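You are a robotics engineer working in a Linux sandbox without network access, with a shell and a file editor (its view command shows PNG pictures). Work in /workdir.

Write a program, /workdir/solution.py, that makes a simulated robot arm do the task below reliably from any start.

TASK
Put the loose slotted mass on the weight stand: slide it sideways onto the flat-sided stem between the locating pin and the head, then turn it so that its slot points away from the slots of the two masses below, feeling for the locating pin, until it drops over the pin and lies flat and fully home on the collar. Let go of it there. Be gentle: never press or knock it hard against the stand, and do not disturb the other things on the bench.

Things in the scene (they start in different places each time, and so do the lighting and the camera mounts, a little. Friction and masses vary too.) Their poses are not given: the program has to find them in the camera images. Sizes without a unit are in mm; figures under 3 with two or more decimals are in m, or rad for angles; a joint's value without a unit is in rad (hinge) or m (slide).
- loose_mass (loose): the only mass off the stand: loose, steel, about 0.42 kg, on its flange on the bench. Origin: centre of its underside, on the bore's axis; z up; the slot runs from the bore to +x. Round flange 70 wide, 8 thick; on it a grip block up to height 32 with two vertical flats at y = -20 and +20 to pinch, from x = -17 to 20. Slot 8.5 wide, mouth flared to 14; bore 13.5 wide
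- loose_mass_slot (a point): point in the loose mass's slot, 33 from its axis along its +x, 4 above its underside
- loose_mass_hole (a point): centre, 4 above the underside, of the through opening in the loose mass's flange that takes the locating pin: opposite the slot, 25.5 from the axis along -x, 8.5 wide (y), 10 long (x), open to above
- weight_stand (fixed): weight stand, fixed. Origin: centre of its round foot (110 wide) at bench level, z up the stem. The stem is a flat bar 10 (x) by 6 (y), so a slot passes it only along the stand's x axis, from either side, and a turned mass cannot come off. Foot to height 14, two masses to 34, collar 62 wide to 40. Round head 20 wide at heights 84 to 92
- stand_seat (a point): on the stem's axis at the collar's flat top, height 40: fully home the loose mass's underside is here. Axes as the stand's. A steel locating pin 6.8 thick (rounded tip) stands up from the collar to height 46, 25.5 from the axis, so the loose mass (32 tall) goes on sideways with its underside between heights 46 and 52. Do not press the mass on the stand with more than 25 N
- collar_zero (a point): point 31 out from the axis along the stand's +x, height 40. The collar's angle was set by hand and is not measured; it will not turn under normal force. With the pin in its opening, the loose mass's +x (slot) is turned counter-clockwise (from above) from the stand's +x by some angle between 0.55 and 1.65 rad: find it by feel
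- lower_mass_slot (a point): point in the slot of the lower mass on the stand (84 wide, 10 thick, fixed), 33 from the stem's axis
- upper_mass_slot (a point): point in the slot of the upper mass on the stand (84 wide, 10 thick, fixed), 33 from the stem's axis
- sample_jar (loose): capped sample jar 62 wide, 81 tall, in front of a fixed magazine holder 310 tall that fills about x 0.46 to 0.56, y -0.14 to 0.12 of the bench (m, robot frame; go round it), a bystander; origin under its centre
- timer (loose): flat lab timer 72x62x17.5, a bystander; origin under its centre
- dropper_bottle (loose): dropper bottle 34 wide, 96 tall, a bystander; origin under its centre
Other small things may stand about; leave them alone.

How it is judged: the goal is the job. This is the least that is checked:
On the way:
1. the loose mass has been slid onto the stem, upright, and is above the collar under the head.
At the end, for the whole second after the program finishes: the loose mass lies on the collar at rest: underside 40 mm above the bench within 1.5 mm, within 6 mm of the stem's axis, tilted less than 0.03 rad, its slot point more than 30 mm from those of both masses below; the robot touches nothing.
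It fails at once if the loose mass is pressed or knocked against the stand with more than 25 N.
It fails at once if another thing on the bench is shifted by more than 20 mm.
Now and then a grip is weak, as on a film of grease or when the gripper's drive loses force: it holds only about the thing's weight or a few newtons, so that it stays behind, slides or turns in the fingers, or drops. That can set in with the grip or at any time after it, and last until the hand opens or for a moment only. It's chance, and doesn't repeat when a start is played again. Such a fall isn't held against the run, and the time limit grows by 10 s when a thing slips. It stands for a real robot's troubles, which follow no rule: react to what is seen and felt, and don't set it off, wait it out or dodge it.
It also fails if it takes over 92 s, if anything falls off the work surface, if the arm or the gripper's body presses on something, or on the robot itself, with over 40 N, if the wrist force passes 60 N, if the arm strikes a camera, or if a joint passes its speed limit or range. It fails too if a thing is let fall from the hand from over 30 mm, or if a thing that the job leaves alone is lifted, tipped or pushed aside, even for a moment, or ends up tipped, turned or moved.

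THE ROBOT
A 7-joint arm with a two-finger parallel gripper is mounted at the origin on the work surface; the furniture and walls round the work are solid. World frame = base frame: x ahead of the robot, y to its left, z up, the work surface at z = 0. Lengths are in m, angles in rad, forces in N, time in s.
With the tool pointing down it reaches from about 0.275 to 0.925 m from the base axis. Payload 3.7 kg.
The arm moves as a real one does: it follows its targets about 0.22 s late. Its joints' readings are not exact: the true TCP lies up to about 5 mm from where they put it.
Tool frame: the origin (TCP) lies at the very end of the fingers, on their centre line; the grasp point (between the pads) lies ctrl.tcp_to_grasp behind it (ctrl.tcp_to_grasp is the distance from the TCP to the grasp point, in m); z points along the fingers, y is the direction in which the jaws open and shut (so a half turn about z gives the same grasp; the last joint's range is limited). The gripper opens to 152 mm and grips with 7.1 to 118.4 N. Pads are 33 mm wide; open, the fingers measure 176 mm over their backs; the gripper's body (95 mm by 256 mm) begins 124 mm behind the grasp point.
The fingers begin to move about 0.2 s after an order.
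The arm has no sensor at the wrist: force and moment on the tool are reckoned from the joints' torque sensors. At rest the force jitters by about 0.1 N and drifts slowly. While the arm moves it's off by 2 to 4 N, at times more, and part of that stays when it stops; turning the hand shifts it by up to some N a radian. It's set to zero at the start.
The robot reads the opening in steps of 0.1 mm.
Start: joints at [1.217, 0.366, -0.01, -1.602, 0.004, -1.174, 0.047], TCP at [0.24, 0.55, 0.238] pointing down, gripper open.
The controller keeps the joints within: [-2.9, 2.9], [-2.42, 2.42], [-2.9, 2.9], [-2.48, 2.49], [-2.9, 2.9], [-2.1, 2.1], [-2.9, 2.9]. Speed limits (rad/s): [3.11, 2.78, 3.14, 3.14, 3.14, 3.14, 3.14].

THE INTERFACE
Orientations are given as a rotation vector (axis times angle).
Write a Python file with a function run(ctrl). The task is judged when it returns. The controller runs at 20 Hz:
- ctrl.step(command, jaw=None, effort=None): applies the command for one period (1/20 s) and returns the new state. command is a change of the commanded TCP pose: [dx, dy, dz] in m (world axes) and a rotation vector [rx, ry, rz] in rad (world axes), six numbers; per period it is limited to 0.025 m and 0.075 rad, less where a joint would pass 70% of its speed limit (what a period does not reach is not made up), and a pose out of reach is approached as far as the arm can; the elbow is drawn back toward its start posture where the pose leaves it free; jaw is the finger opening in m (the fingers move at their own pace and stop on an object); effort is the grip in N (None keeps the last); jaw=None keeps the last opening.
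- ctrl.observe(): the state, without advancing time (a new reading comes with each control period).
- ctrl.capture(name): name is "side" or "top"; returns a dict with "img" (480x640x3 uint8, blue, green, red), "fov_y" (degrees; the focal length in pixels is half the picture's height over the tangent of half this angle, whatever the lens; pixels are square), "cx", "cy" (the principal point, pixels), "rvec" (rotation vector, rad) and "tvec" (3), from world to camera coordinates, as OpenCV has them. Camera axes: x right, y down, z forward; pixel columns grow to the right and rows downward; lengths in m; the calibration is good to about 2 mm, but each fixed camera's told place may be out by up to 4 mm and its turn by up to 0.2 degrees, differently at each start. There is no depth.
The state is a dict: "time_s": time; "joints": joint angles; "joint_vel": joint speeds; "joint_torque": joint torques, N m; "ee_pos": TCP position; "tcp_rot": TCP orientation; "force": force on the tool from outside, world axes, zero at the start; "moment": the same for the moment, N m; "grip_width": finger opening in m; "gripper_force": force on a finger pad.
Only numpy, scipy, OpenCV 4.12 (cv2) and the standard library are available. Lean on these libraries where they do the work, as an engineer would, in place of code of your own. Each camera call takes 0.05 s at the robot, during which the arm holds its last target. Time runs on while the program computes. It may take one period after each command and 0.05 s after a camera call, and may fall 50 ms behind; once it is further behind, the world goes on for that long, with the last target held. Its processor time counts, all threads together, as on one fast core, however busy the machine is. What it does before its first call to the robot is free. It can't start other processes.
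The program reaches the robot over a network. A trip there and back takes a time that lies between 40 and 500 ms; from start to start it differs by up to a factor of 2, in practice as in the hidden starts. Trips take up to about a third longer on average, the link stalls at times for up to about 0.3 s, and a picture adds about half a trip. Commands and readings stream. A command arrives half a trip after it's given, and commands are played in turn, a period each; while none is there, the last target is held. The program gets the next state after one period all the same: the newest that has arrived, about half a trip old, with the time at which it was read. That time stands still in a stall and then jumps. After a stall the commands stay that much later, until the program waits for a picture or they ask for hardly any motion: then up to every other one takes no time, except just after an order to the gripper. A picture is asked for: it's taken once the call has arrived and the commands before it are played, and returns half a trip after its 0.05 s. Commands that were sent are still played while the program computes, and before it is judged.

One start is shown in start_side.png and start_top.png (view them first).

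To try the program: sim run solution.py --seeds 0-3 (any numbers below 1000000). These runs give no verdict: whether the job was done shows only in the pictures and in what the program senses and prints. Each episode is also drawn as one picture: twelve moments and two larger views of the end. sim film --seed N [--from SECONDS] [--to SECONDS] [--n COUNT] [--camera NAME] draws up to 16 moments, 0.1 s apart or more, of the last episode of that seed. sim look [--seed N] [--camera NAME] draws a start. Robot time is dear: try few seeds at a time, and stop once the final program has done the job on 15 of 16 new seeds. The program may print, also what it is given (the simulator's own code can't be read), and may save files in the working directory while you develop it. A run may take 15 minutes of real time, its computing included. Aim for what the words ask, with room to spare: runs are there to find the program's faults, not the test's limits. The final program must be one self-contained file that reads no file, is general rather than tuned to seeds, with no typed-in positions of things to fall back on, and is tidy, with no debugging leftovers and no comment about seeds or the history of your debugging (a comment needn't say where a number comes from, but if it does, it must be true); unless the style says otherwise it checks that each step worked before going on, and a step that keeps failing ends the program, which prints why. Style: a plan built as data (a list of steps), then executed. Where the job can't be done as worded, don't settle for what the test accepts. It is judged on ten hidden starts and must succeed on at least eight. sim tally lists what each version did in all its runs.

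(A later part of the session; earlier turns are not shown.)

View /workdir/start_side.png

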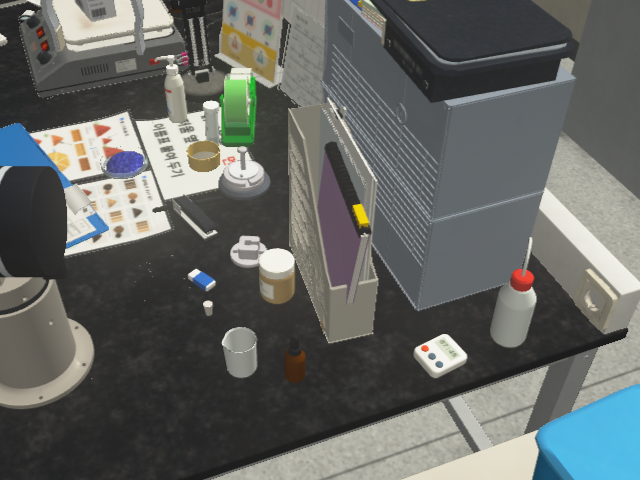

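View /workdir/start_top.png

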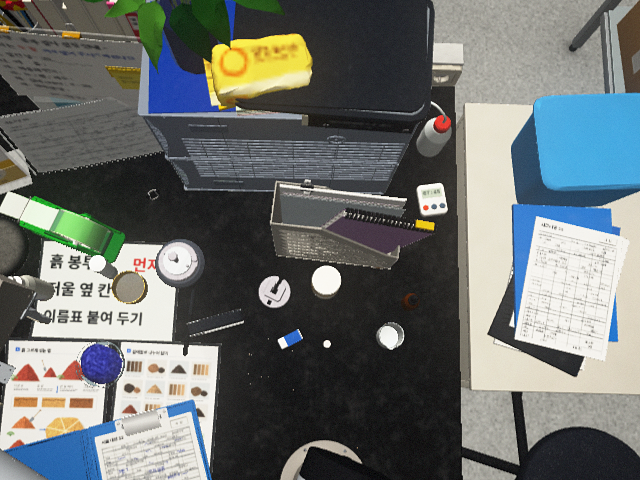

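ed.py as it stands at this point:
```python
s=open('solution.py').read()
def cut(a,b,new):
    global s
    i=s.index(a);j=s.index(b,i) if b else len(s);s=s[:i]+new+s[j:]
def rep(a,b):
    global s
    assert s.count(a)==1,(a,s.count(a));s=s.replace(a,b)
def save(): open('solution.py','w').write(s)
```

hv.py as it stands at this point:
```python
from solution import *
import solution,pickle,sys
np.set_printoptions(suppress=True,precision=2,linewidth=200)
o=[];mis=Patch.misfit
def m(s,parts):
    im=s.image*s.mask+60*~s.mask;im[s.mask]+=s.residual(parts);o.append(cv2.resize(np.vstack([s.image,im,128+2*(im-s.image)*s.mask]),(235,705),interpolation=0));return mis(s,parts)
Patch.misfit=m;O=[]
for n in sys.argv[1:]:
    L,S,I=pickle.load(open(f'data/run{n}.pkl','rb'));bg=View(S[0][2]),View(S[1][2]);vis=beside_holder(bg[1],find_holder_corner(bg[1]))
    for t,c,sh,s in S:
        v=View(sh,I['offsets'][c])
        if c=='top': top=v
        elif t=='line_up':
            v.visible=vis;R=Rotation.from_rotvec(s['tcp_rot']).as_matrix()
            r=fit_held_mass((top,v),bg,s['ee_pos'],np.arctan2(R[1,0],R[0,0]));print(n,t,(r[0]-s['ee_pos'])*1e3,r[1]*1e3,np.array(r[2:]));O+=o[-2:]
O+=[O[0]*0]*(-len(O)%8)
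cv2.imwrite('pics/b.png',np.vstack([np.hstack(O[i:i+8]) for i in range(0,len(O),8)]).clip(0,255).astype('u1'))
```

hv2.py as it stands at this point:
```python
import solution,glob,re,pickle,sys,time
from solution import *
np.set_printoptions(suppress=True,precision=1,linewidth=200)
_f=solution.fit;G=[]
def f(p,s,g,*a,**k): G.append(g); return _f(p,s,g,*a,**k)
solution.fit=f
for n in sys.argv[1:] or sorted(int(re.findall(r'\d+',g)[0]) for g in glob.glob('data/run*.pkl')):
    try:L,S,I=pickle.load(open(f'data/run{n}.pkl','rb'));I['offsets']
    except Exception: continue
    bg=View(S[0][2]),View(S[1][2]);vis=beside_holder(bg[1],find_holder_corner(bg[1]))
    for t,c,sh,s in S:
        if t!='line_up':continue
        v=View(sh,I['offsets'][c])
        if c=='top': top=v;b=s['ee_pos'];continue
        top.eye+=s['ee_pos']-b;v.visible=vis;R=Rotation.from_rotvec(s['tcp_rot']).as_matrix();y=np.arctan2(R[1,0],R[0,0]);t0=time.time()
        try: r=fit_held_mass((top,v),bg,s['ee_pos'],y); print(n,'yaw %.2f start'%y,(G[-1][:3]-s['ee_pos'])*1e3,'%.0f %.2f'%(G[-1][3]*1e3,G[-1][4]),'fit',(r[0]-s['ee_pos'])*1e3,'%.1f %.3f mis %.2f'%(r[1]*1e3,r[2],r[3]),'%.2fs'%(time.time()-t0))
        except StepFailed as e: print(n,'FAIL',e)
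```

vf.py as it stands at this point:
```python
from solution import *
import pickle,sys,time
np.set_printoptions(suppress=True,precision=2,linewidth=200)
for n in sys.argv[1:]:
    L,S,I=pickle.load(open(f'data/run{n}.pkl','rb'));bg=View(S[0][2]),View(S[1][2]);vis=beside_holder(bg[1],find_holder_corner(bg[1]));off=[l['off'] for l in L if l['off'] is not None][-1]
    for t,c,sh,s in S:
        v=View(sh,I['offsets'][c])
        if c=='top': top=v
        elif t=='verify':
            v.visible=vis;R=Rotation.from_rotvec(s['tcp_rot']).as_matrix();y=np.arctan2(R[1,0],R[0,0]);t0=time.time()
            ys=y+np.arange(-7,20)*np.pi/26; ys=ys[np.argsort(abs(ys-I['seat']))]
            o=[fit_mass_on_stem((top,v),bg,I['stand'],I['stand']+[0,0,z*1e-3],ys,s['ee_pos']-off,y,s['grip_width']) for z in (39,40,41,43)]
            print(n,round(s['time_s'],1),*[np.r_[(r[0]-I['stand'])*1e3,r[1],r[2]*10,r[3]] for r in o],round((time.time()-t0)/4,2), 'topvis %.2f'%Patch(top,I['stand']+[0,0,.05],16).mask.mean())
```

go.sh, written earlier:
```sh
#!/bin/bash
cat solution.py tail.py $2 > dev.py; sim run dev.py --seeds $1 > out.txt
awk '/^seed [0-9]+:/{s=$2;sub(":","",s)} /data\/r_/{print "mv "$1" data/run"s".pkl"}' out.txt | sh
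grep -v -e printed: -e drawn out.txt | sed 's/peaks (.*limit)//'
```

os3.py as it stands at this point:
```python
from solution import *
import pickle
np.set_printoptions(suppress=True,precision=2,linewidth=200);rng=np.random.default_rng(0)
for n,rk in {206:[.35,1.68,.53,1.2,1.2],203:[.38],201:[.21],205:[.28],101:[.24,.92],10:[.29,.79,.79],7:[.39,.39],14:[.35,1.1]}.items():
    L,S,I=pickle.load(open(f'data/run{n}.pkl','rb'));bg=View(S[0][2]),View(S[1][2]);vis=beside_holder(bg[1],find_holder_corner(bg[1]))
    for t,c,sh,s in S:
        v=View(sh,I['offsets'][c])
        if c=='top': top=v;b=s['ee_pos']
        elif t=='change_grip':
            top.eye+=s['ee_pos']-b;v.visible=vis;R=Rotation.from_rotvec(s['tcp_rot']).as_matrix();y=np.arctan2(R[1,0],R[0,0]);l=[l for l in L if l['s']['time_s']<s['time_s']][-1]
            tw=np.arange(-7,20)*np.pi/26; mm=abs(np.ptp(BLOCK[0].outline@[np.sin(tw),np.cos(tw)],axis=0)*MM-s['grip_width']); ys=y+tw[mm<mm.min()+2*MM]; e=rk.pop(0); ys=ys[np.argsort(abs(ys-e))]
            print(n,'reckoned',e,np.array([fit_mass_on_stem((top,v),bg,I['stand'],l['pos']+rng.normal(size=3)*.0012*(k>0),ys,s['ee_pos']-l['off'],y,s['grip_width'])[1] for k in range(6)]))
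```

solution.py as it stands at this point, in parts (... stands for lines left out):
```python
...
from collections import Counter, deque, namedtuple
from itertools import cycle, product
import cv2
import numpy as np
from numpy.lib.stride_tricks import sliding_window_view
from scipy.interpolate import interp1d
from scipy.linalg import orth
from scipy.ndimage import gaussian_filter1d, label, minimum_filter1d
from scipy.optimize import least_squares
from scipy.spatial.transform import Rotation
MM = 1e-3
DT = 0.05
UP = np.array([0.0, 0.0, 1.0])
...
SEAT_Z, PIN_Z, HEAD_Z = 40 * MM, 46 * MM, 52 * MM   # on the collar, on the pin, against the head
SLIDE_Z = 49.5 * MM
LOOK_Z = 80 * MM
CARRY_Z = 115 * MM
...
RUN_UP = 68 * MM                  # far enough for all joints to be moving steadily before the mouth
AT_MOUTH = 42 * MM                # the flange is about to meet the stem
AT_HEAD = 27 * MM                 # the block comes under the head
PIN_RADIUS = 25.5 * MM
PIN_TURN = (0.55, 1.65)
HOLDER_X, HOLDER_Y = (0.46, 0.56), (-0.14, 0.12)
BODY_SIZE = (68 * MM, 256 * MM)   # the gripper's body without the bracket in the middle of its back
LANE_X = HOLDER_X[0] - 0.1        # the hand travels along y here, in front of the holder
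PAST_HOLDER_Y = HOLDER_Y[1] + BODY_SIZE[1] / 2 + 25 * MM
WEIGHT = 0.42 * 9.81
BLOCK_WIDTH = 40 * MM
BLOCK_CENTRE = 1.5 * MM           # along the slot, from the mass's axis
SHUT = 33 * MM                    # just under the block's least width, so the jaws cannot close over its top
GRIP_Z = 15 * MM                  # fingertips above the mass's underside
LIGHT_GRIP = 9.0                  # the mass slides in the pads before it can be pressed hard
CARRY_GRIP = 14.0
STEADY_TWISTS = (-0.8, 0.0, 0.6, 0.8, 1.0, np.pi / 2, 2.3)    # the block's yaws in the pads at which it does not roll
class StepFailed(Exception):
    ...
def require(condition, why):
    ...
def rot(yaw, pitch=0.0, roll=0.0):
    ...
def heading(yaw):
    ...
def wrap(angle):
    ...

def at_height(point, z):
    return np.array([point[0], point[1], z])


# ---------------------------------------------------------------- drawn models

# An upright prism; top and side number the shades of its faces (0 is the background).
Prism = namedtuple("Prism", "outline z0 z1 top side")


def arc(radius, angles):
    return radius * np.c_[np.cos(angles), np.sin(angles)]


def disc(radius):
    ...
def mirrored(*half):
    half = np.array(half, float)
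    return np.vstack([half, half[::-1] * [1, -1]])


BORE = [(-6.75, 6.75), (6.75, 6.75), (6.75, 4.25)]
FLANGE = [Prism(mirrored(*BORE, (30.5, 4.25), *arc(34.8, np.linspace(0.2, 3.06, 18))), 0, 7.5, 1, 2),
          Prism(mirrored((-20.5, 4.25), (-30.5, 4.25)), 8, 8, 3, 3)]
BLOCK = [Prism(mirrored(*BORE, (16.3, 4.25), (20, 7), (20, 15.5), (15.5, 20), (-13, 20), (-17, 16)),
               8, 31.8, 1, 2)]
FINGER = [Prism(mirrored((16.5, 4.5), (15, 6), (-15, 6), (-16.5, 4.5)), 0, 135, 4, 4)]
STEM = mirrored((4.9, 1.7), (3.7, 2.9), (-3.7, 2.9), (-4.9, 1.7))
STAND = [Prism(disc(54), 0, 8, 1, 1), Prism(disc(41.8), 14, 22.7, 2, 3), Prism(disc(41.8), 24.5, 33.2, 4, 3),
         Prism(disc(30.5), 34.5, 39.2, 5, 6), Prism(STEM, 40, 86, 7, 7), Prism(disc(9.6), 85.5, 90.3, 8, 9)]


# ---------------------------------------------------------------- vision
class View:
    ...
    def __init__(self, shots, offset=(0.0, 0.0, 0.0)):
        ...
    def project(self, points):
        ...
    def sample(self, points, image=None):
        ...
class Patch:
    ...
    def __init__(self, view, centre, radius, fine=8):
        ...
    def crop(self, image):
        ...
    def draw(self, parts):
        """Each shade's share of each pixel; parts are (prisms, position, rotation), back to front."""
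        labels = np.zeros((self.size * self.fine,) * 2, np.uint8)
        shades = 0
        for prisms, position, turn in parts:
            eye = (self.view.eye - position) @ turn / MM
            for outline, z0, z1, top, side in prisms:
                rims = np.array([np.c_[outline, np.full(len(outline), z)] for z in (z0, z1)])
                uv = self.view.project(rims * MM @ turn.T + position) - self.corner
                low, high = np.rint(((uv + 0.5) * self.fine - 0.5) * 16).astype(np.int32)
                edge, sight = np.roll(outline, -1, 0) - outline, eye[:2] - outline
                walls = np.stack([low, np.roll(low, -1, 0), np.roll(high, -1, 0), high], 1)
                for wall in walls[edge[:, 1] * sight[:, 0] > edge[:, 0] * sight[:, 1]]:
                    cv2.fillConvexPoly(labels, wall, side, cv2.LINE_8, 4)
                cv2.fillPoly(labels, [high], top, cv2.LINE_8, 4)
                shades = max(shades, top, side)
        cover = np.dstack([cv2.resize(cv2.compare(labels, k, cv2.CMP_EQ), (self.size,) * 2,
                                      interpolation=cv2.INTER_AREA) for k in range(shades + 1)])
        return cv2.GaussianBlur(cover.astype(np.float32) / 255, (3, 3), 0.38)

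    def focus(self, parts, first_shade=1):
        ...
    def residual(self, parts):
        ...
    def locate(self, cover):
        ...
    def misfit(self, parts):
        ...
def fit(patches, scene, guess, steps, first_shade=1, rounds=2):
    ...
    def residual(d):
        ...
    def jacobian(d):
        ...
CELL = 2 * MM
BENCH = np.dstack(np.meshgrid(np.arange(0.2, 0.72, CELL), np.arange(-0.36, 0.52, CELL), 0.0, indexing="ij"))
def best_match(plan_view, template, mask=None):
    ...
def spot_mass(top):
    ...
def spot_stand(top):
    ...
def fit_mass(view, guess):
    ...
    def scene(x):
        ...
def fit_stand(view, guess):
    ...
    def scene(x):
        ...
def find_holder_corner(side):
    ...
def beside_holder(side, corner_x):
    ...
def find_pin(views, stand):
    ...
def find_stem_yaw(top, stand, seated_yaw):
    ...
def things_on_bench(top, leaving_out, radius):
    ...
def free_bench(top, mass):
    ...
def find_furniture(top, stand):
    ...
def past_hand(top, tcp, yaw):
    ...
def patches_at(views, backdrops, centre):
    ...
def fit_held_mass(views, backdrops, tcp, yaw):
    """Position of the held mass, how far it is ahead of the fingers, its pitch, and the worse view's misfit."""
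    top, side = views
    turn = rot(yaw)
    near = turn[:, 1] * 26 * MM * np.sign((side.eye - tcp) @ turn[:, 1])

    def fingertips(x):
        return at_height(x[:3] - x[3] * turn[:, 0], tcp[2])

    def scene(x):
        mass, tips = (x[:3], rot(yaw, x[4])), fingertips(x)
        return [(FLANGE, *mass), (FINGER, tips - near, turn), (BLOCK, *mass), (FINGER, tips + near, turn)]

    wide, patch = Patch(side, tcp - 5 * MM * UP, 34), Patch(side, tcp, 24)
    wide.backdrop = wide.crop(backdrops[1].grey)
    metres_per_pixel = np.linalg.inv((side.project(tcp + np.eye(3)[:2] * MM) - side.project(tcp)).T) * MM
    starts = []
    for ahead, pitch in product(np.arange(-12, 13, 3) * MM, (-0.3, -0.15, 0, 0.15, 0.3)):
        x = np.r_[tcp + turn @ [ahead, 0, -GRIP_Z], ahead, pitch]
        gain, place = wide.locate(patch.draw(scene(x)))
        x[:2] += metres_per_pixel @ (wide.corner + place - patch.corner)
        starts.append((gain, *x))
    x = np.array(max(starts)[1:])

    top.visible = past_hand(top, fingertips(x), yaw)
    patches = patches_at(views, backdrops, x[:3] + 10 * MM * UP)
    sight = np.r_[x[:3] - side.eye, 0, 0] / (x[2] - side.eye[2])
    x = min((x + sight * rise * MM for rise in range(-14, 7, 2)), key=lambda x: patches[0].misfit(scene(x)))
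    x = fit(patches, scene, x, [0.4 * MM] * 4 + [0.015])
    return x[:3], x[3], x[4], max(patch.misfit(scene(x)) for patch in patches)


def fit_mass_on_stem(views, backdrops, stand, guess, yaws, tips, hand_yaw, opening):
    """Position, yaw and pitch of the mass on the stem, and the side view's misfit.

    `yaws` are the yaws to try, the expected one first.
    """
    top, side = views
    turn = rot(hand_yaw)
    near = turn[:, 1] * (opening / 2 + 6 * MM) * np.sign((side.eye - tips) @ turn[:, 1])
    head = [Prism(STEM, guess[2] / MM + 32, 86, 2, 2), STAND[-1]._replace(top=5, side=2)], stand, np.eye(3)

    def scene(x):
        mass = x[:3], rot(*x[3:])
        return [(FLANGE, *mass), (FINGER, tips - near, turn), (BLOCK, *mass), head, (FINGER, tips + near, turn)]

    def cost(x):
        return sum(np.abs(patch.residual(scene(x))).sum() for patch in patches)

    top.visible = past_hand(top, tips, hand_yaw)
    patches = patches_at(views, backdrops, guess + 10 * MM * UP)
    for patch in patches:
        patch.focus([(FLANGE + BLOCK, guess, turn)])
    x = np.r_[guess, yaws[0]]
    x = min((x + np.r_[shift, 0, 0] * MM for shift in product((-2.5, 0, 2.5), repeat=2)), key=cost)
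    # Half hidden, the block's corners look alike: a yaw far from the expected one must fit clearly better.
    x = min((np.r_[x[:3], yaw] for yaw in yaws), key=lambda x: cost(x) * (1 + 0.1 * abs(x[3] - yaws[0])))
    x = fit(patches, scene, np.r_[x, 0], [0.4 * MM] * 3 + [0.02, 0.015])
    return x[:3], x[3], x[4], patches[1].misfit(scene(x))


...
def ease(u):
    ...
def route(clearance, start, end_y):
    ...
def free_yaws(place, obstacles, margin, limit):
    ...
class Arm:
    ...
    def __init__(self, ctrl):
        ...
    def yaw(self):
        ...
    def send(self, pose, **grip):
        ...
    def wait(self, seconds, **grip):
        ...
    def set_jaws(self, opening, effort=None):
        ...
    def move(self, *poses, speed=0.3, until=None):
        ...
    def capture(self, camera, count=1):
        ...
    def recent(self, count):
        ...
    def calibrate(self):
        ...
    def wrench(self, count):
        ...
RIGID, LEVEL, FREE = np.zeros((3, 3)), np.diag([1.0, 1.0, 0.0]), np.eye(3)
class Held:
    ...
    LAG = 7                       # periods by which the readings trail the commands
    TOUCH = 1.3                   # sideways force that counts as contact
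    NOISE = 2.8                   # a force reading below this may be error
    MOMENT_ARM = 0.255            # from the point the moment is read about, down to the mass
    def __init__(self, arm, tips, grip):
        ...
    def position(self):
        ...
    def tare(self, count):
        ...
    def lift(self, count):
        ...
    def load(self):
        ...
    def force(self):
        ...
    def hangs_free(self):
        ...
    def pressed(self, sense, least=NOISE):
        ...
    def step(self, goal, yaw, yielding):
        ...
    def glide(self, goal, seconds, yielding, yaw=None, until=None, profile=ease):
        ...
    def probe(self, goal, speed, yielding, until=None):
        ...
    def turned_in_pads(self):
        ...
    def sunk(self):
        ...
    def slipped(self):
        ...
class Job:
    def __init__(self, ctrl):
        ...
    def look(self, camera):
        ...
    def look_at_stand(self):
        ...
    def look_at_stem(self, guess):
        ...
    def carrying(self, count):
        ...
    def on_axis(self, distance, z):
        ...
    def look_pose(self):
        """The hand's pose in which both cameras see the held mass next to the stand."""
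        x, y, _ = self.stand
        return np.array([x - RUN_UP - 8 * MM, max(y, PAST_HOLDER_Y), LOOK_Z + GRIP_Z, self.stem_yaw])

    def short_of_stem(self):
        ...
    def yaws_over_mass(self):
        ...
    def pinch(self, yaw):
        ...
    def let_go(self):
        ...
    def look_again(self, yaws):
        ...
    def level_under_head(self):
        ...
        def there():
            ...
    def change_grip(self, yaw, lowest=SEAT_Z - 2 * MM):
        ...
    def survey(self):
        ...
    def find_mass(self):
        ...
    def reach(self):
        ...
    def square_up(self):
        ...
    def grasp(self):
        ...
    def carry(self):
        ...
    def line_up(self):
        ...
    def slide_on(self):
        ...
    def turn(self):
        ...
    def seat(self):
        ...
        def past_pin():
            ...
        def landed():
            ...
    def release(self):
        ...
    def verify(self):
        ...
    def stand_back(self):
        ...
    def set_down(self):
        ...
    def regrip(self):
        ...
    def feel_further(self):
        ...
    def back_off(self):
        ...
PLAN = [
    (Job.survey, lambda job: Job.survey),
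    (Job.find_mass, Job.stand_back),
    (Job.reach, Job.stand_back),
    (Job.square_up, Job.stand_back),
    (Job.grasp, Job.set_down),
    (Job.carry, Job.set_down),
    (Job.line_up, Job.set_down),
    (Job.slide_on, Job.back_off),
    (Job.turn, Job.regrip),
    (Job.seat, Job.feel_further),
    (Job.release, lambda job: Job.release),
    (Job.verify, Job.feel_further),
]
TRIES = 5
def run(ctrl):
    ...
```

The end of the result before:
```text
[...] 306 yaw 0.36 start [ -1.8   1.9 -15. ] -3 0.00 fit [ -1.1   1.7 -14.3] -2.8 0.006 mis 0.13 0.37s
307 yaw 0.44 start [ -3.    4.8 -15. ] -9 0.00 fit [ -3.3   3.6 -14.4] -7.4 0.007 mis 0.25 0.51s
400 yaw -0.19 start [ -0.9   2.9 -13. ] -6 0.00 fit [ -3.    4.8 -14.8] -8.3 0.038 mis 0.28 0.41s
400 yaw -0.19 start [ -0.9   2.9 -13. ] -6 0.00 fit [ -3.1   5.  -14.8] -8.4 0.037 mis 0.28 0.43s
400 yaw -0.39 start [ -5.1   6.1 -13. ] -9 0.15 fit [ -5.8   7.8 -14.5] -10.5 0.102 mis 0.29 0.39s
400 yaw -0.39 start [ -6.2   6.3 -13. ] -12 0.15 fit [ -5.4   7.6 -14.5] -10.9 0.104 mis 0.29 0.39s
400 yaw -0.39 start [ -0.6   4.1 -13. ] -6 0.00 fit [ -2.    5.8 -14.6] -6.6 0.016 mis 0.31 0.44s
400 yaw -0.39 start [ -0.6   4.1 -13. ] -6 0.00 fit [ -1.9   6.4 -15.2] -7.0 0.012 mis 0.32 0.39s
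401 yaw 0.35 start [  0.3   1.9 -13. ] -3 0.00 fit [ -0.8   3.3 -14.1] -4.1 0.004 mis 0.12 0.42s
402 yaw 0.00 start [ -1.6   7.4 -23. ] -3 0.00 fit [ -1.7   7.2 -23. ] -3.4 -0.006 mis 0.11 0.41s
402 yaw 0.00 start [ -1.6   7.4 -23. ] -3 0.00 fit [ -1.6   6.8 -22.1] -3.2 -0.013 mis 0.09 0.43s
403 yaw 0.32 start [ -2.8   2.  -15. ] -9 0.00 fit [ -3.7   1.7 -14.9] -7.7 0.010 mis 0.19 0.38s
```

```bash
cd /workdir && python3 - <<'E'
from ed import *
rep("LOOK_Z + GRIP_Z, self.stem_yaw])","LOOK_Z + GRIP_Z, max(self.stem_yaw, 0.05)])")
save()
E
cat solution.py > look.py; cat >> look.py <<'E'

def run(ctrl):
    cv2.setNumThreads(1); j=Job(ctrl)
    try: j.survey(); j.find_mass()
    except StepFailed as e: print('FAIL',e); return
    top,side=j.backdrops
    stem=side.sample((j.stand+[0,0,.07])[None,None])[0,0]; col=side.sample((j.stand+[-.02,.005,.04])[None,None])[0,0]
    print('stand %.3f %.3f yaw %.2f diff %.2f mass %.3f %.3f %.2f mis %.2f %.2f stem %d collar %d'%(*j.stand[:2],j.stem_yaw,j.seated_yaw-j.stem_yaw,*j.mass,fit_mass(top,j.mass)[1],fit_mass(side,j.mass)[1],stem,col))
E
sim run look.py --seeds 500-523 | grep -E "^seed|stand|FAIL" | paste - - | sed 's/(\(.*\) s, .*computed)/\1/'; ./go.sh 400; ./go.sh 402
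```

```text
seed 500: ran 4.04	    stand 0.514 0.317 yaw -0.10 diff 1.29 mass 0.398 0.117 -0.28 mis 0.10 0.09 stem 95 collar 237
seed 501: ran 4.13	    stand 0.558 0.298 yaw 0.15 diff 0.86 mass 0.402 0.118 0.34 mis 0.09 0.26 stem 139 collar 228
seed 502: ran 4.13	    stand 0.468 0.282 yaw 0.07 diff 0.97 mass 0.390 -0.204 0.36 mis 0.10 0.09 stem 113 collar 229
seed 503: ran 4.0	    stand 0.491 0.272 yaw 0.13 diff 1.62 mass 0.392 0.126 -0.14 mis 0.10 0.09 stem 97 collar 229
seed 504: ran 4.08	    stand 0.451 0.251 yaw 0.11 diff 1.30 mass 0.395 -0.199 0.02 mis 0.10 0.09 stem 153 collar 231
seed 505: ran 4.21	    stand 0.548 0.314 yaw 0.31 diff 1.36 mass 0.391 -0.187 0.01 mis 0.10 0.08 stem 93 collar 232
seed 506: ran 4.39	    stand 0.485 0.288 yaw -0.00 diff 1.59 mass 0.399 0.122 -0.03 mis 0.10 0.22 stem 156 collar 230
seed 507: ran 4.22	    stand 0.479 0.270 yaw 0.02 diff 0.61 mass 0.391 -0.204 -0.57 mis 0.10 0.10 stem 99 collar 239
seed 508: ran 3.9	    stand 0.544 0.273 yaw -0.18 diff 0.87 mass 0.405 0.129 -0.31 mis 0.09 0.10 stem 99 collar 230
seed 509: ran 3.98	    stand 0.488 0.327 yaw 0.20 diff 1.23 mass 0.392 -0.160 -0.32 mis 0.10 0.07 stem 95 collar 227
seed 510: ran 4.47	    stand 0.511 0.289 yaw 0.01 diff 1.51 mass 0.393 0.130 -0.38 mis 0.11 0.14 stem 198 collar 238
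seed 511: ran 4.12	    stand 0.556 0.281 yaw 0.25 diff 1.65 mass 0.390 -0.177 0.05 mis 0.10 0.09 stem 110 collar 237
seed 512: ran 4.37	    stand 0.470 0.321 yaw -0.07 diff 0.99 mass 0.404 0.119 0.40 mis 0.10 0.14 stem 119 collar 231
seed 513: ran 4.1	    stand 0.498 0.275 yaw 0.13 diff 1.12 mass 0.405 0.129 -0.35 mis 0.09 0.12 stem 145 collar 235
seed 514: ran 4.24	    stand 0.526 0.312 yaw -0.03 diff 0.66 mass 0.394 -0.175 0.12 mis 0.10 0.10 stem 102 collar 228
seed 515: ran 4.19	    stand 0.526 0.255 yaw 0.37 diff 0.65 mass 0.401 -0.155 0.26 mis 0.10 0.09 stem 108 collar 235
seed 516: ran 4.2	    stand 0.460 0.305 yaw 0.18 diff 1.50 mass 0.389 -0.204 0.58 mis 0.10 0.10 stem 143 collar 238
seed 517: ran 4.36	    stand 0.535 0.282 yaw -0.18 diff 0.83 mass 0.388 -0.190 -0.29 mis 0.09 0.09 stem 116 collar 230
seed 518: ran 4.03	    stand 0.474 0.329 yaw 0.26 diff 1.02 mass 0.403 0.126 0.44 mis 0.10 0.20 stem 128 collar 230
seed 519: ran 4.45	    stand 0.466 0.250 yaw -0.03 diff 1.25 mass 0.396 -0.154 -0.18 mis 0.10 0.08 stem 118 collar 239
seed 520: ran 4.29	    stand 0.481 0.287 yaw -0.06 diff 0.66 mass 0.387 -0.172 -0.32 mis 0.10 0.08 stem 124 collar 219
seed 521: ran 4.07	    stand 0.539 0.273 yaw -0.29 diff 1.09 mass 0.393 -0.169 -0.12 mis 0.10 0.07 stem 84 collar 220
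seed 522: ran 4.02	    stand 0.452 0.302 yaw -0.33 diff 0.88 mass 0.398 0.125 -0.52 mis 0.10 0.12 stem 90 collar 219
seed 523: ran 4.47	    stand 0.452 0.328 yaw 0.09 diff 0.58 mass 0.394 -0.168 -0.48 mis 0.09 0.08 stem 119 collar 232
seed 400: stopped at 92.01 s: out of time (92.01 s, 5.53 s of it while the program computed)
  : {'wrist_N': 23.57, 'joint_speed': 0.25}
      held: mass-tcp [-2.16  2.59 -9.04] ahead -7.2 pitch -0.158 misfit 0.49
    line_up failed at 22.0 s: the mass is not to be seen in the hand
      held: mass-tcp [ -3.09   3.5  -15.84] ahead -8.8 pitch 0.041 misfit 0.40
    line_up failed at 37.2 s: the mass is not to be seen in the hand
      held: mass-tcp [ -3.07   3.35 -14.85] ahead -8.7 pitch 0.028 misfit 0.41
    line_up failed at 52.5 s: the mass is not to be seen in the hand
      held: mass-tcp [ -3.     3.44 -15.04] ahead -8.5 pitch 0.047 misfit 0.36
    seat failed at 86.6 s: the mass does not drop over the pin
      on stem [ 2.06 -0.1  52.31] guess [ 0.77 -0.65 52.44] yaw 0.50 reckoned 0.50 pitch 0.012 misfit 0.19 width 40.0 hand 0.50
    data/r_443130.pkl stand [474.21 299.01] yaw -0.19 seat 0.50 swing [-2.1  2.1] wall 0.630 pivot [-52.87  59.87  42.12]
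    reach 5.3; square_up 11.9; grasp 18.9; carry 21.6; set_down 28.3; grasp 34.3; carry 36.9; set_down 43.5; grasp 49.6; carry 52.2; set_down 58.7; grasp 64.7; carry 67.3; line_up 70.6; slide_on 80.6 Fxy 0.2 Fz -0.0..0.1 end [-0.67  0.13 49.5 ] doff [0. 0. 0.]
    turn 84.1 Fxy 9.8 Fz -0.7..4.0 end [ 0.74 -0.08 49.8 ] doff [-0.52  0.13  0.  ]
    seat 86.6 Fxy 4.1 Fz -0.1..6.8 end [ 1.    0.29 44.2 ] doff [-0.1 -0.2  0. ]
    feel_further 89.7 Fxy 3.2 Fz -11.4..7.1 end [ 0.77 -0.65 52.44] doff [0.01 0.03 0.  ]
    turn 91.5 Fxy 11.5 Fz -9.4..3.4 end [ 2.31  0.64 51.82] doff [-0.07 -0.33  0.  ]
    seat 92.0 Fxy 4.3 Fz -0.4..2.3 end [-3.66 -2.92 48.3 ] doff [0. 0. 0.]
1 run
seed 402: ran (41.75 s, 2.64 s of it while the program computed)
  : {'wrist_N': 25.34, 'joint_speed': 0.23}
      held: mass-tcp [ -1.87   7.11 -15.53] ahead -3.9 pitch 0.003 misfit 0.18
      on stem [ 0.33 -0.2  40.04] guess [ 0.  0. 41.] yaw 0.70 reckoned 0.72 pitch -0.011 misfit 0.10 width 56.0 hand 0.72
    The mass is seated on the collar.
    data/r_379509.pkl stand [477.94 322.03] yaw 0.00 seat 0.72 swing [-2.1  2.1] wall 0.626 pivot [ -70.45   41.06 -131.04]
    reach 5.3; grasp 10.9; carry 13.7; line_up 17.1; slide_on 27.0 Fxy 1.5 Fz -0.1..0.0 end [-0.8   0.01 49.5 ] doff [-0.    0.22  0.  ]
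    turn 30.4 Fxy 4.8 Fz -0.4..2.6 end [ 0.24 -0.01 49.61] doff [0. 0. 0.]
    seat 35.7 Fxy 5.5 Fz -0.0..3.9 end [ 0.05  0.03 39.77] doff [0. 0. 0.]
    release 39.3 Fxy 1.4 Fz 3.1..9.1 end [-59.21  98.9  225.91] doff [0. 0. 0.]
1 run
```

```bash
cd /workdir && python3 hv.py 400 307 402 207 1
```

View /workdir/pics/b.png

```text
400 line_up [ -3.     3.56 -15.25] -8.506399889311993 [0.04 0.4 ]
400 line_up [ -2.27   2.94 -11.01] -7.739519341464771 [-0.11  0.48]
400 line_up [ -2.18   2.87 -10.88] -7.624067638261097 [-0.12  0.48]
400 line_up [ -2.83   3.54 -15.04] -8.35549997027434 [0.04 0.36]
307 line_up [ -3.84   3.09 -14.05] -7.967252220546568 [0.01 0.25]
402 line_up [ -1.86   6.92 -15.39] -3.812780002922485 [0.   0.17]
207 line_up [ -6.76   1.99 -14.71] -3.7765055109711176 [0.04 0.24]
1 line_up [ -5.25  -0.78 -14.35] -7.160980247801205 [0.05 0.23]
```

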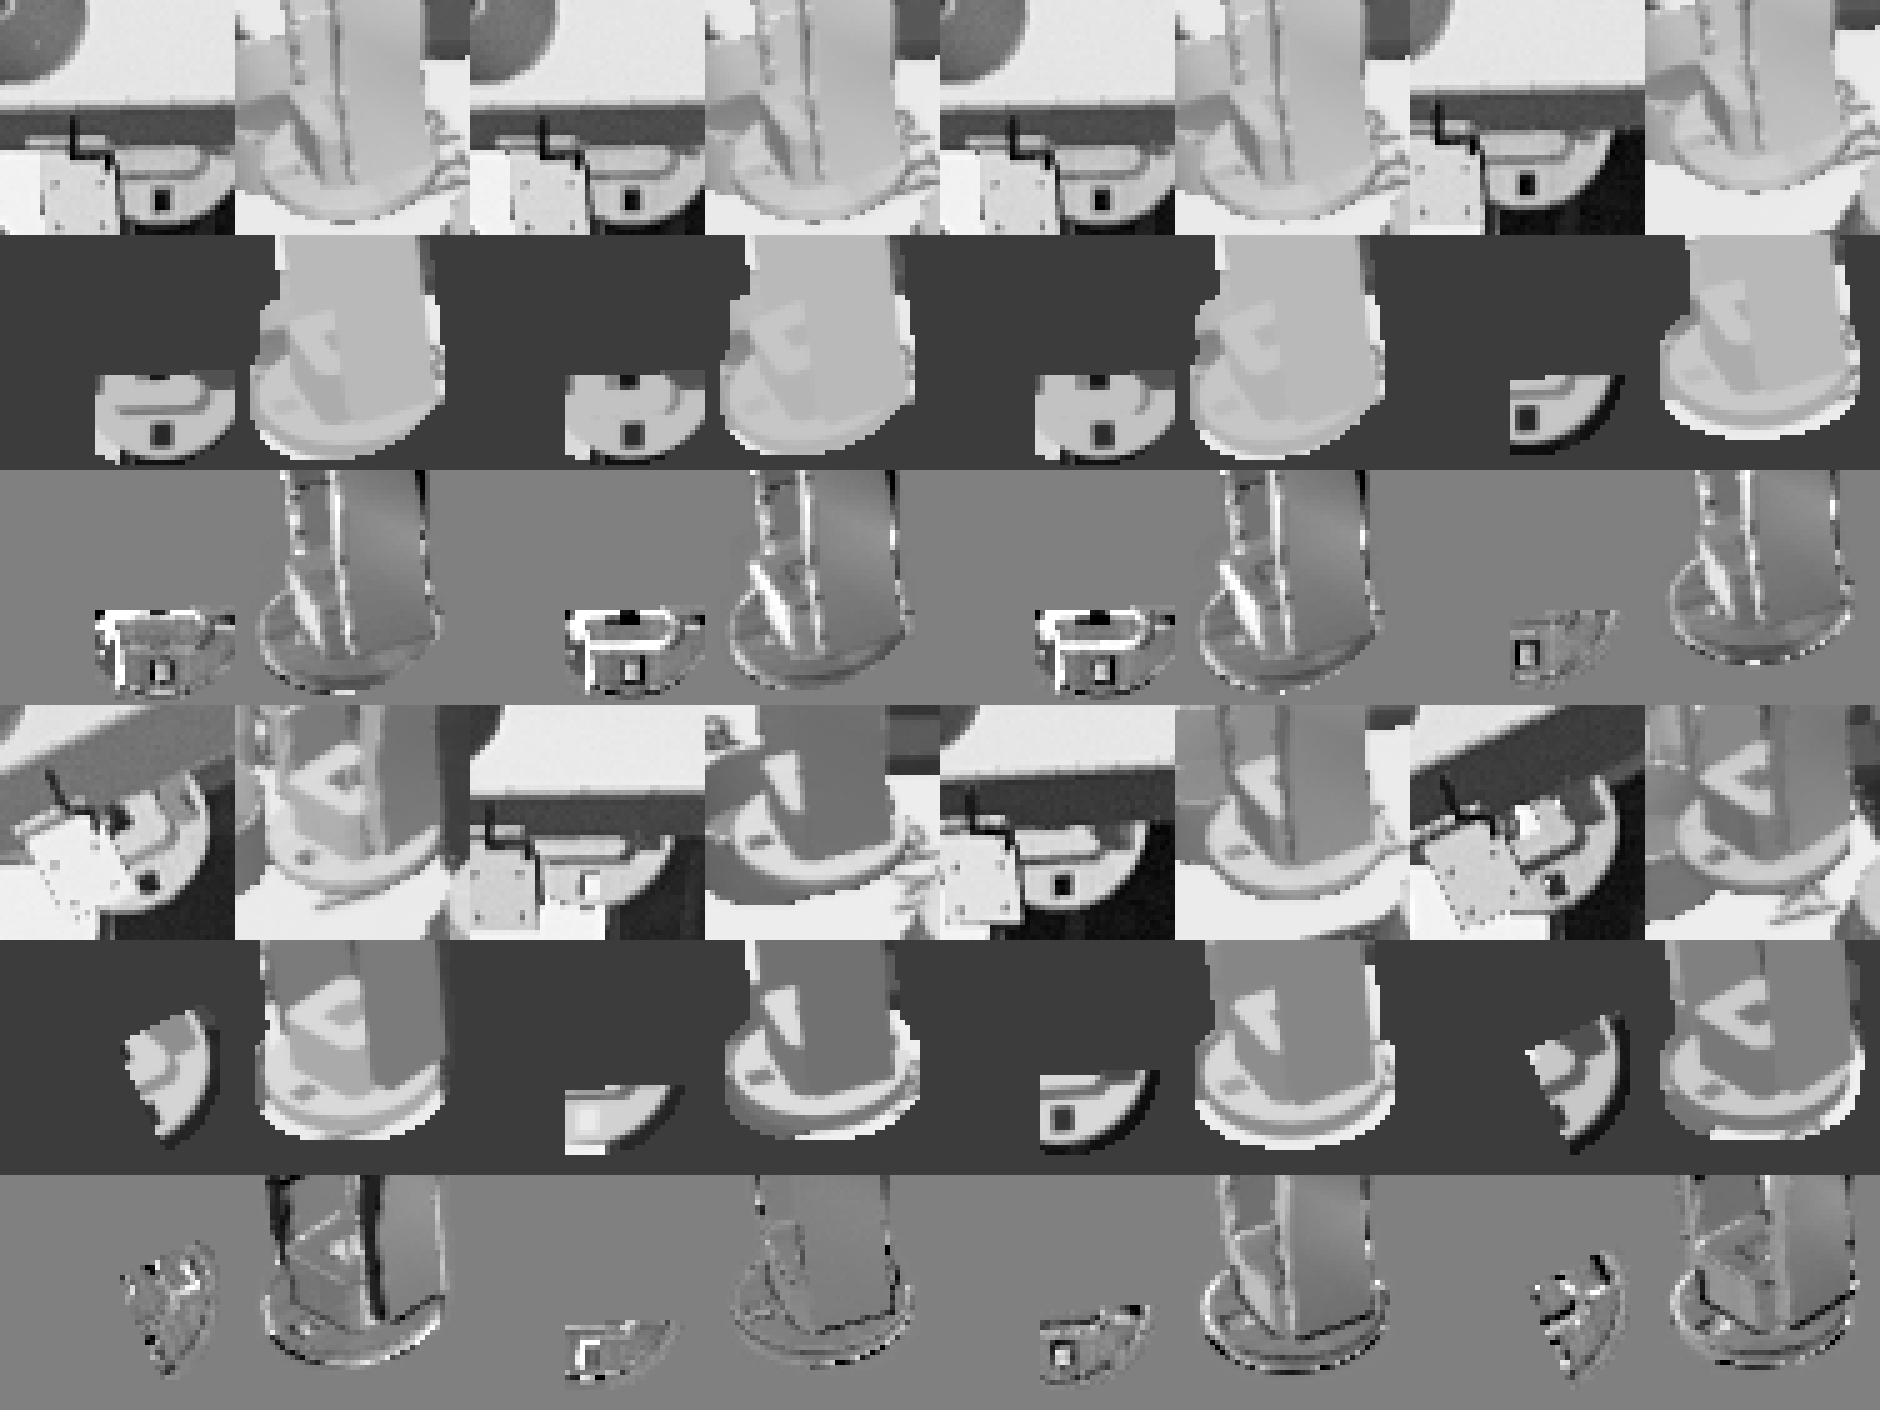

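```bash
cd /workdir && python3 - <<'E'
from ed import *
rep('''# An upright prism; top and side number the shades of its faces (0 is the background).
Prism = namedtuple("Prism", "outline z0 z1 top side")''','''# An upright prism; top, side and end (the walls facing along x, if they differ) number the shades of its faces.
# Shade 0 is the background.
Prism = namedtuple("Prism", "outline z0 z1 top side end", defaults=[None])''')
rep("8, 31.8, 1, 2)]","8, 31.8, 1, 2, 4)]")
rep("0, 135, 4, 4)]","0, 135, 5, 5, 6)]")
rep("_replace(top=5, side=2)","_replace(top=7, side=2)")
rep("for outline, z0, z1, top, side in prisms:","for outline, z0, z1, top, side, end in prisms:")
rep('''                for wall in walls[edge[:, 1] * sight[:, 0] > edge[:, 0] * sight[:, 1]]:
                    cv2.fillConvexPoly(labels, wall, side, cv2.LINE_8, 4)
''','''                shade = np.where(abs(edge[:, 1]) > 1.2 * abs(edge[:, 0]), end or side, side)
                for k in np.flatnonzero(edge[:, 1] * sight[:, 0] > edge[:, 0] * sight[:, 1]):
                    cv2.fillConvexPoly(labels, walls[k], int(shade[k]), cv2.LINE_8, 4)
''')
rep("shades = max(shades, top, side)","shades = max(shades, top, shade.max())")
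cut('''    top.visible = past_hand(top, fingertips(x), yaw)''','''    return x[:3], x[3], x[4], max(''','''    sight = np.r_[x[:3] - side.eye, 0, 0] / (x[2] - side.eye[2])
    for rises in (range(-14, 7, 2), (-2, 0, 2), (0,)):
        top.visible = past_hand(top, fingertips(x), yaw)
        patches = patches_at(views, backdrops, x[:3] + 10 * MM * UP)
        x = min((x + sight * rise * MM for rise in rises), key=lambda x: patches[0].misfit(scene(x)))
        x = fit(patches, scene, x, [0.4 * MM] * 4 + [0.015], rounds=1)
''')
save()
E
export OMP_NUM_THREADS=1 OPENBLAS_NUM_THREADS=1; sed -i 's/G\[-1\]/G[-3]/g' hv2.py; python3 hv2.py; python3 vf.py 3 5 10 206 207 307 403 | cut -c1-200;  sed -i 's/206:\[.35,1.68,.53,1.2,1.2\]/206:[.35,1.2,1.2],307:[.56,.78,.78],400:[.5,.5]/' os3.py; python3 os3.py
```

```text
0 yaw -0.21 start [ -1.8   6.5 -15. ] -6 0.00 fit [ -1.8   5.9 -14.7] -6.0 0.007 mis 0.12 0.67s
1 yaw 0.42 start [ -1.9   2.5 -17. ] -6 0.00 fit [ -3.3   1.3 -15.8] -6.0 0.028 mis 0.16 0.51s
2 yaw -0.26 start [ -1.    9.9 -15. ] -6 0.00 fit [ -1.4  10.1 -15.2] -6.9 -0.006 mis 0.11 0.51s
3 yaw 0.23 start [ -2.2  -2.8 -15. ] -6 0.00 fit [ -2.9  -1.6 -15.6] -6.6 0.009 mis 0.12 0.56s
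4 yaw -0.16 start [ -1.8   3.6 -15. ] -3 0.00 fit [ -1.8   3.2 -15.4] -2.5 0.013 mis 0.12 0.70s
5 yaw -0.03 start [ -0.8   6.6 -15. ] -3 0.00 fit [ -0.9   6.4 -14. ] -3.5 -0.001 mis 0.16 0.57s
6 yaw -0.13 start [ -1.7   6.8 -13. ] -6 0.00 fit [ -1.2   7.9 -15.2] -6.1 0.002 mis 0.12 0.52s
7 yaw -0.19 start [ -4.5   5.1 -13. ] -6 0.00 fit [ -4.2   6.6 -14.8] -4.5 0.004 mis 0.18 0.67s
8 yaw 0.30 start [ -0.    1.4 -15. ] -3 0.00 fit [ -0.4   1.4 -14.9] -3.9 -0.004 mis 0.15 0.58s
9 yaw 0.25 start [  0.    3.4 -15. ] -6 0.00 fit [ -0.6   3.8 -16. ] -4.3 0.015 mis 0.13 0.67s
9 yaw 0.26 start [  0.    3.4 -15. ] -6 0.00 fit [ -1.1   4.1 -15.9] -5.0 0.017 mis 0.15 0.52s
10 yaw -0.09 start [  2.7   8.2 -19. ] 0 0.00 fit [  2.8   8.  -19.8] -0.1 -0.010 mis 0.12 0.55s
11 yaw -0.31 start [ -2.5   8.4 -13. ] -3 0.00 fit [ -2.6   8.4 -14.3] -3.1 -0.004 mis 0.16 0.55s
12 yaw -0.14 start [ -4.    7.4 -15. ] -6 0.00 fit [ -4.    9.1 -16.5] -5.6 0.001 mis 0.19 0.71s
13 yaw -0.16 start [ -1.8   6.7 -15. ] -6 0.00 fit [ -1.6   6.2 -14.4] -6.7 0.000 mis 0.18 0.56s
14 yaw 0.33 start [ -4.4   1.6 -13. ] -6 0.00 fit [ -5.    2.5 -15.2] -5.4 0.013 mis 0.15 0.66s
15 yaw -0.37 start [ -2.3   5.1 -13. ] -6 0.00 fit [ -1.3   7.8 -16.6] -4.8 0.005 mis 0.22 0.65s
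100 yaw -0.30 start [ -1.1   0.1 -15. ] -3 0.00 fit [ -1.3   0.4 -15.7] -1.9 0.007 mis 0.12 0.53s
101 yaw 0.16 start [ -1.9   2.7 -15. ] -3 0.00 fit [ -2.8   2.  -15.1] -4.1 0.003 mis 0.14 0.58s
101 yaw 0.16 start [ -2.7   0.1 -13. ] -3 0.00 fit [ -2.8   1.4 -13.8] -4.4 0.005 mis 0.14 0.63s
102 yaw -0.10 start [ -2.   -0.3 -13. ] -6 0.00 fit [ -1.8   0.9 -14.9] -5.7 0.012 mis 0.13 0.49s
103 yaw 0.32 start [  2.3  11.7 -15. ] 3 0.00 fit [  2.   12.6 -17.1] 1.1 0.003 mis 0.12 0.64s
200 yaw -0.19 start [ -2.2   6.3 -17. ] -6 0.00 fit [ -2.    5.2 -17.1] -4.5 0.007 mis 0.12 0.62s
201 yaw 0.14 start [ -2.3   8.7 -15. ] -6 0.00 fit [ -1.9   8.5 -15.8] -6.6 0.013 mis 0.13 0.68s
201 yaw 0.14 start [ -0.5   7.8 -15. ] -6 0.00 fit [ -1.2   9.  -15.6] -6.5 0.006 mis 0.13 0.61s
202 yaw 0.30 start [ -2.    5.3 -21. ] -6 0.00 fit [ -1.8   5.8 -21.2] -7.0 -0.021 mis 0.14 0.62s
203 yaw -0.13 start [ -3.5   7.5 -13. ] -6 0.00 fit [ -1.9   7.  -13.8] -4.1 0.007 mis 0.14 0.57s
203 yaw -0.13 start [ -1.2   4.6 -11. ] -3 0.00 fit [ -1.9   6.3 -12.4] -4.4 -0.007 mis 0.12 0.54s
204 yaw -0.18 start [ -0.8   4.8 -19. ] -6 0.00 fit [ -0.8   5.3 -19.8] -5.4 -0.017 mis 0.15 0.61s
205 yaw -0.21 start [ -1.2   4.6 -11. ] -3 0.00 fit [ -1.5   6.6 -13.6] -3.2 -0.003 mis 0.14 0.58s
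206 yaw -0.04 start [ -0.8   6.4 -15. ] -3 0.00 fit [ -0.9   5.4 -15.2] -4.0 0.006 mis 0.16 0.67s
207 yaw 0.14 start [ -6.1   1.6 -13. ] -3 0.00 fit [ -5.9   2.7 -15.4] -3.4 0.029 mis 0.18 0.55s
300 yaw -0.11 start [ -0.8   2.6 -13. ] -6 0.00 fit [ -1.1   4.1 -14.5] -4.7 0.003 mis 0.12 0.59s
301 yaw 0.50 start [ -4.    0.8 -13. ] -6 0.00 fit [ -3.1   1.4 -14.3] -5.1 0.008 mis 0.13 0.59s
302 yaw 0.17 start [ -0.9   1.2 -13. ] -6 0.00 fit [ -0.6   1.2 -14.4] -5.9 0.001 mis 0.13 0.53s
303 yaw -0.09 start [ -3.2   2.9 -15. ] -6 0.00 fit [ -3.4   4.1 -15.4] -7.0 0.014 mis 0.13 0.51s
303 yaw -0.09 start [ -2.9   3.5 -13. ] -6 0.00 fit [ -2.7   4.4 -15. ] -6.5 0.012 mis 0.14 0.55s
304 yaw 0.16 start [  0.9   5.1 -15. ] -3 0.00 fit [  0.3   5.  -14.4] -1.9 0.004 mis 0.14 0.59s
305 yaw 0.11 start [ -2.4   0.8 -11. ] -3 0.00 fit [ -3.5   1.6 -12. ] -5.7 0.016 mis 0.17 0.72s
305 yaw 0.11 start [ -1.7   3.5 -13. ] -3 0.00 fit [ -1.9   3.3 -13. ] -5.0 0.003 mis 0.15 0.64s
306 yaw 0.36 start [ -1.4   2.4 -13. ] -3 0.00 fit [ -1.1   1.8 -14.6] -2.9 0.010 mis 0.13 0.63s
307 yaw 0.44 start [ -3.7   2.2 -13. ] -9 0.00 fit [ -3.2   3.6 -14.4] -6.6 0.004 mis 0.16 0.70s
400 yaw 0.05 start [ -1.    1.5 -13. ] -6 0.00 fit [ -2.7   3.4 -14.9] -8.1 0.029 mis 0.26 0.68s
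400 yaw 0.05 start [ -1.    1.5 -13. ] -6 0.00 fit [ -2.7   3.3 -14.8] -8.1 0.026 mis 0.26 0.58s
400 yaw 0.05 start [ -1.    1.5 -13. ] -6 0.00 fit [ -2.8   3.2 -14.6] -8.1 0.026 mis 0.26 0.65s
400 yaw 0.05 start [ -1.    1.5 -13. ] -6 0.00 fit [ -2.7   3.3 -14.7] -8.0 0.032 mis 0.27 0.72s
401 yaw 0.35 start [ -1.5   2.6 -13. ] -3 0.00 fit [ -0.8   3.4 -14.2] -4.2 0.004 mis 0.12 0.59s
402 yaw 0.05 start [ -1.1   6.2 -15. ] -3 0.00 fit [ -1.8   7.1 -15.5] -3.8 0.003 mis 0.18 0.53s
403 yaw 0.32 start [ -2.8   2.  -15. ] -9 0.00 fit [ -3.6   1.7 -14.8] -7.6 0.006 mis 0.19 0.59s
3 46.6 [-0.7   0.01 42.12  0.99  1.16  0.12] [-0.66  0.01 42.16  0.99  1.12  0.12] [-0.69 -0.11 42.27  0.99  1.11  0.12] [-0.74 -0.17 42.26  0.99  1.14  0.11] 0.54 topvis 0.22
3 63.2 [-1.35 -0.05 39.66  1.2   0.01  0.1 ] [-1.34 -0.03 39.61  1.2   0.01  0.1 ] [-1.37 -0.09 39.56  1.2   0.03  0.1 ] [-1.36 -0.07 39.52  1.2   0.04  0.1 ] 0.55 topvis 0.51
5 52.3 [ 0.36 -0.35 40.04  0.93 -0.11  0.12] [ 0.36 -0.37 39.95  0.92 -0.07  0.12] [ 0.36 -0.45 40.03  0.92 -0.08  0.12] [ 0.31 -0.45 39.92  0.92 -0.04  0.12] 0.56 topvis 0.97
10 58.1 [-0.9   1.04 40.16  1.08 -0.03  0.07] [-0.95  1.08 40.17  1.08 -0.04  0.07] [-0.95  1.04 40.2   1.08 -0.03  0.07] [-0.9   1.08 40.27  1.08 -0.06  0.07] 0.52 topvis 0.83
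206 70.0 [ 0.36  2.29 39.43  1.52 -0.11  0.14] [ 0.35  2.17 39.62  1.52 -0.07  0.14] [ 0.34  2.11 39.73  1.52 -0.05  0.14] [ 0.38  2.18 39.6   1.51 -0.08  0.13] 0.5 topvis 0.91
207 59.5 [ 0.49  1.3  39.4   1.34  0.03  0.11] [ 0.46  1.32 39.34  1.33  0.04  0.11] [ 0.44  1.26 39.6   1.33  0.01  0.11] [ 0.47  1.3  39.47  1.33  0.02  0.11] 0.47 topvis 1.00
307 62.0 [-0.25  0.98 39.38  1.47  0.07  0.13] [-0.22  1.02 39.35  1.47  0.06  0.13] [-0.25  1.01 39.38  1.47  0.05  0.13] [-0.24  0.99 39.37  1.47  0.07  0.13] 0.58 topvis 1.00
403 51.9 [-0.82 -0.64 40.05  1.45  0.01  0.12] [-0.84 -0.63 40.14  1.45 -0.03  0.11] [-0.79 -0.63 39.92  1.45  0.03  0.11] [-0.86 -0.69 40.15  1.44 -0.01  0.12] 0.54 topvis 1.00
206 reckoned 0.35 [0.37 0.38 0.39 0.37 0.38 0.38]
206 reckoned 1.2 [1.2  1.17 1.19 1.18 1.19 1.18]
307 reckoned 0.56 [0.63 0.65 0.64 0.65 0.6  0.6 ]
307 reckoned 0.78 [0.74 0.77 0.77 0.77 0.74 0.78]
203 reckoned 0.38 [0.43 0.42 0.42 0.41 0.42 0.42]
201 reckoned 0.21 [0.22 0.21 0.22 0.22 0.22 0.22]
205 reckoned 0.28 [0.34 0.33 0.32 0.35 0.34 0.35]
101 reckoned 0.24 [0.26 0.26 0.26 0.26 0.26 0.26]
101 reckoned 0.92 [1.22 1.22 1.22 1.22 1.22 1.22]
10 reckoned 0.29 [0.29 0.29 0.29 0.3  0.3  0.29]
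10 reckoned 0.79 [0.78 0.78 0.81 0.73 0.75 0.81]
10 reckoned 0.79 [0.76 0.73 0.75 0.75 0.75 0.74]
7 reckoned 0.39 [0.4  0.4  0.39 0.4  0.39 0.4 ]
7 reckoned 0.39 [0.4  0.4  0.4  0.39 0.4  0.39]
14 reckoned 0.35 [0.36 0.35 0.34 0.34 0.36 0.35]
14 reckoned 1.1 [1.33 1.33 1.35 1.34 1.33 1.33]
```

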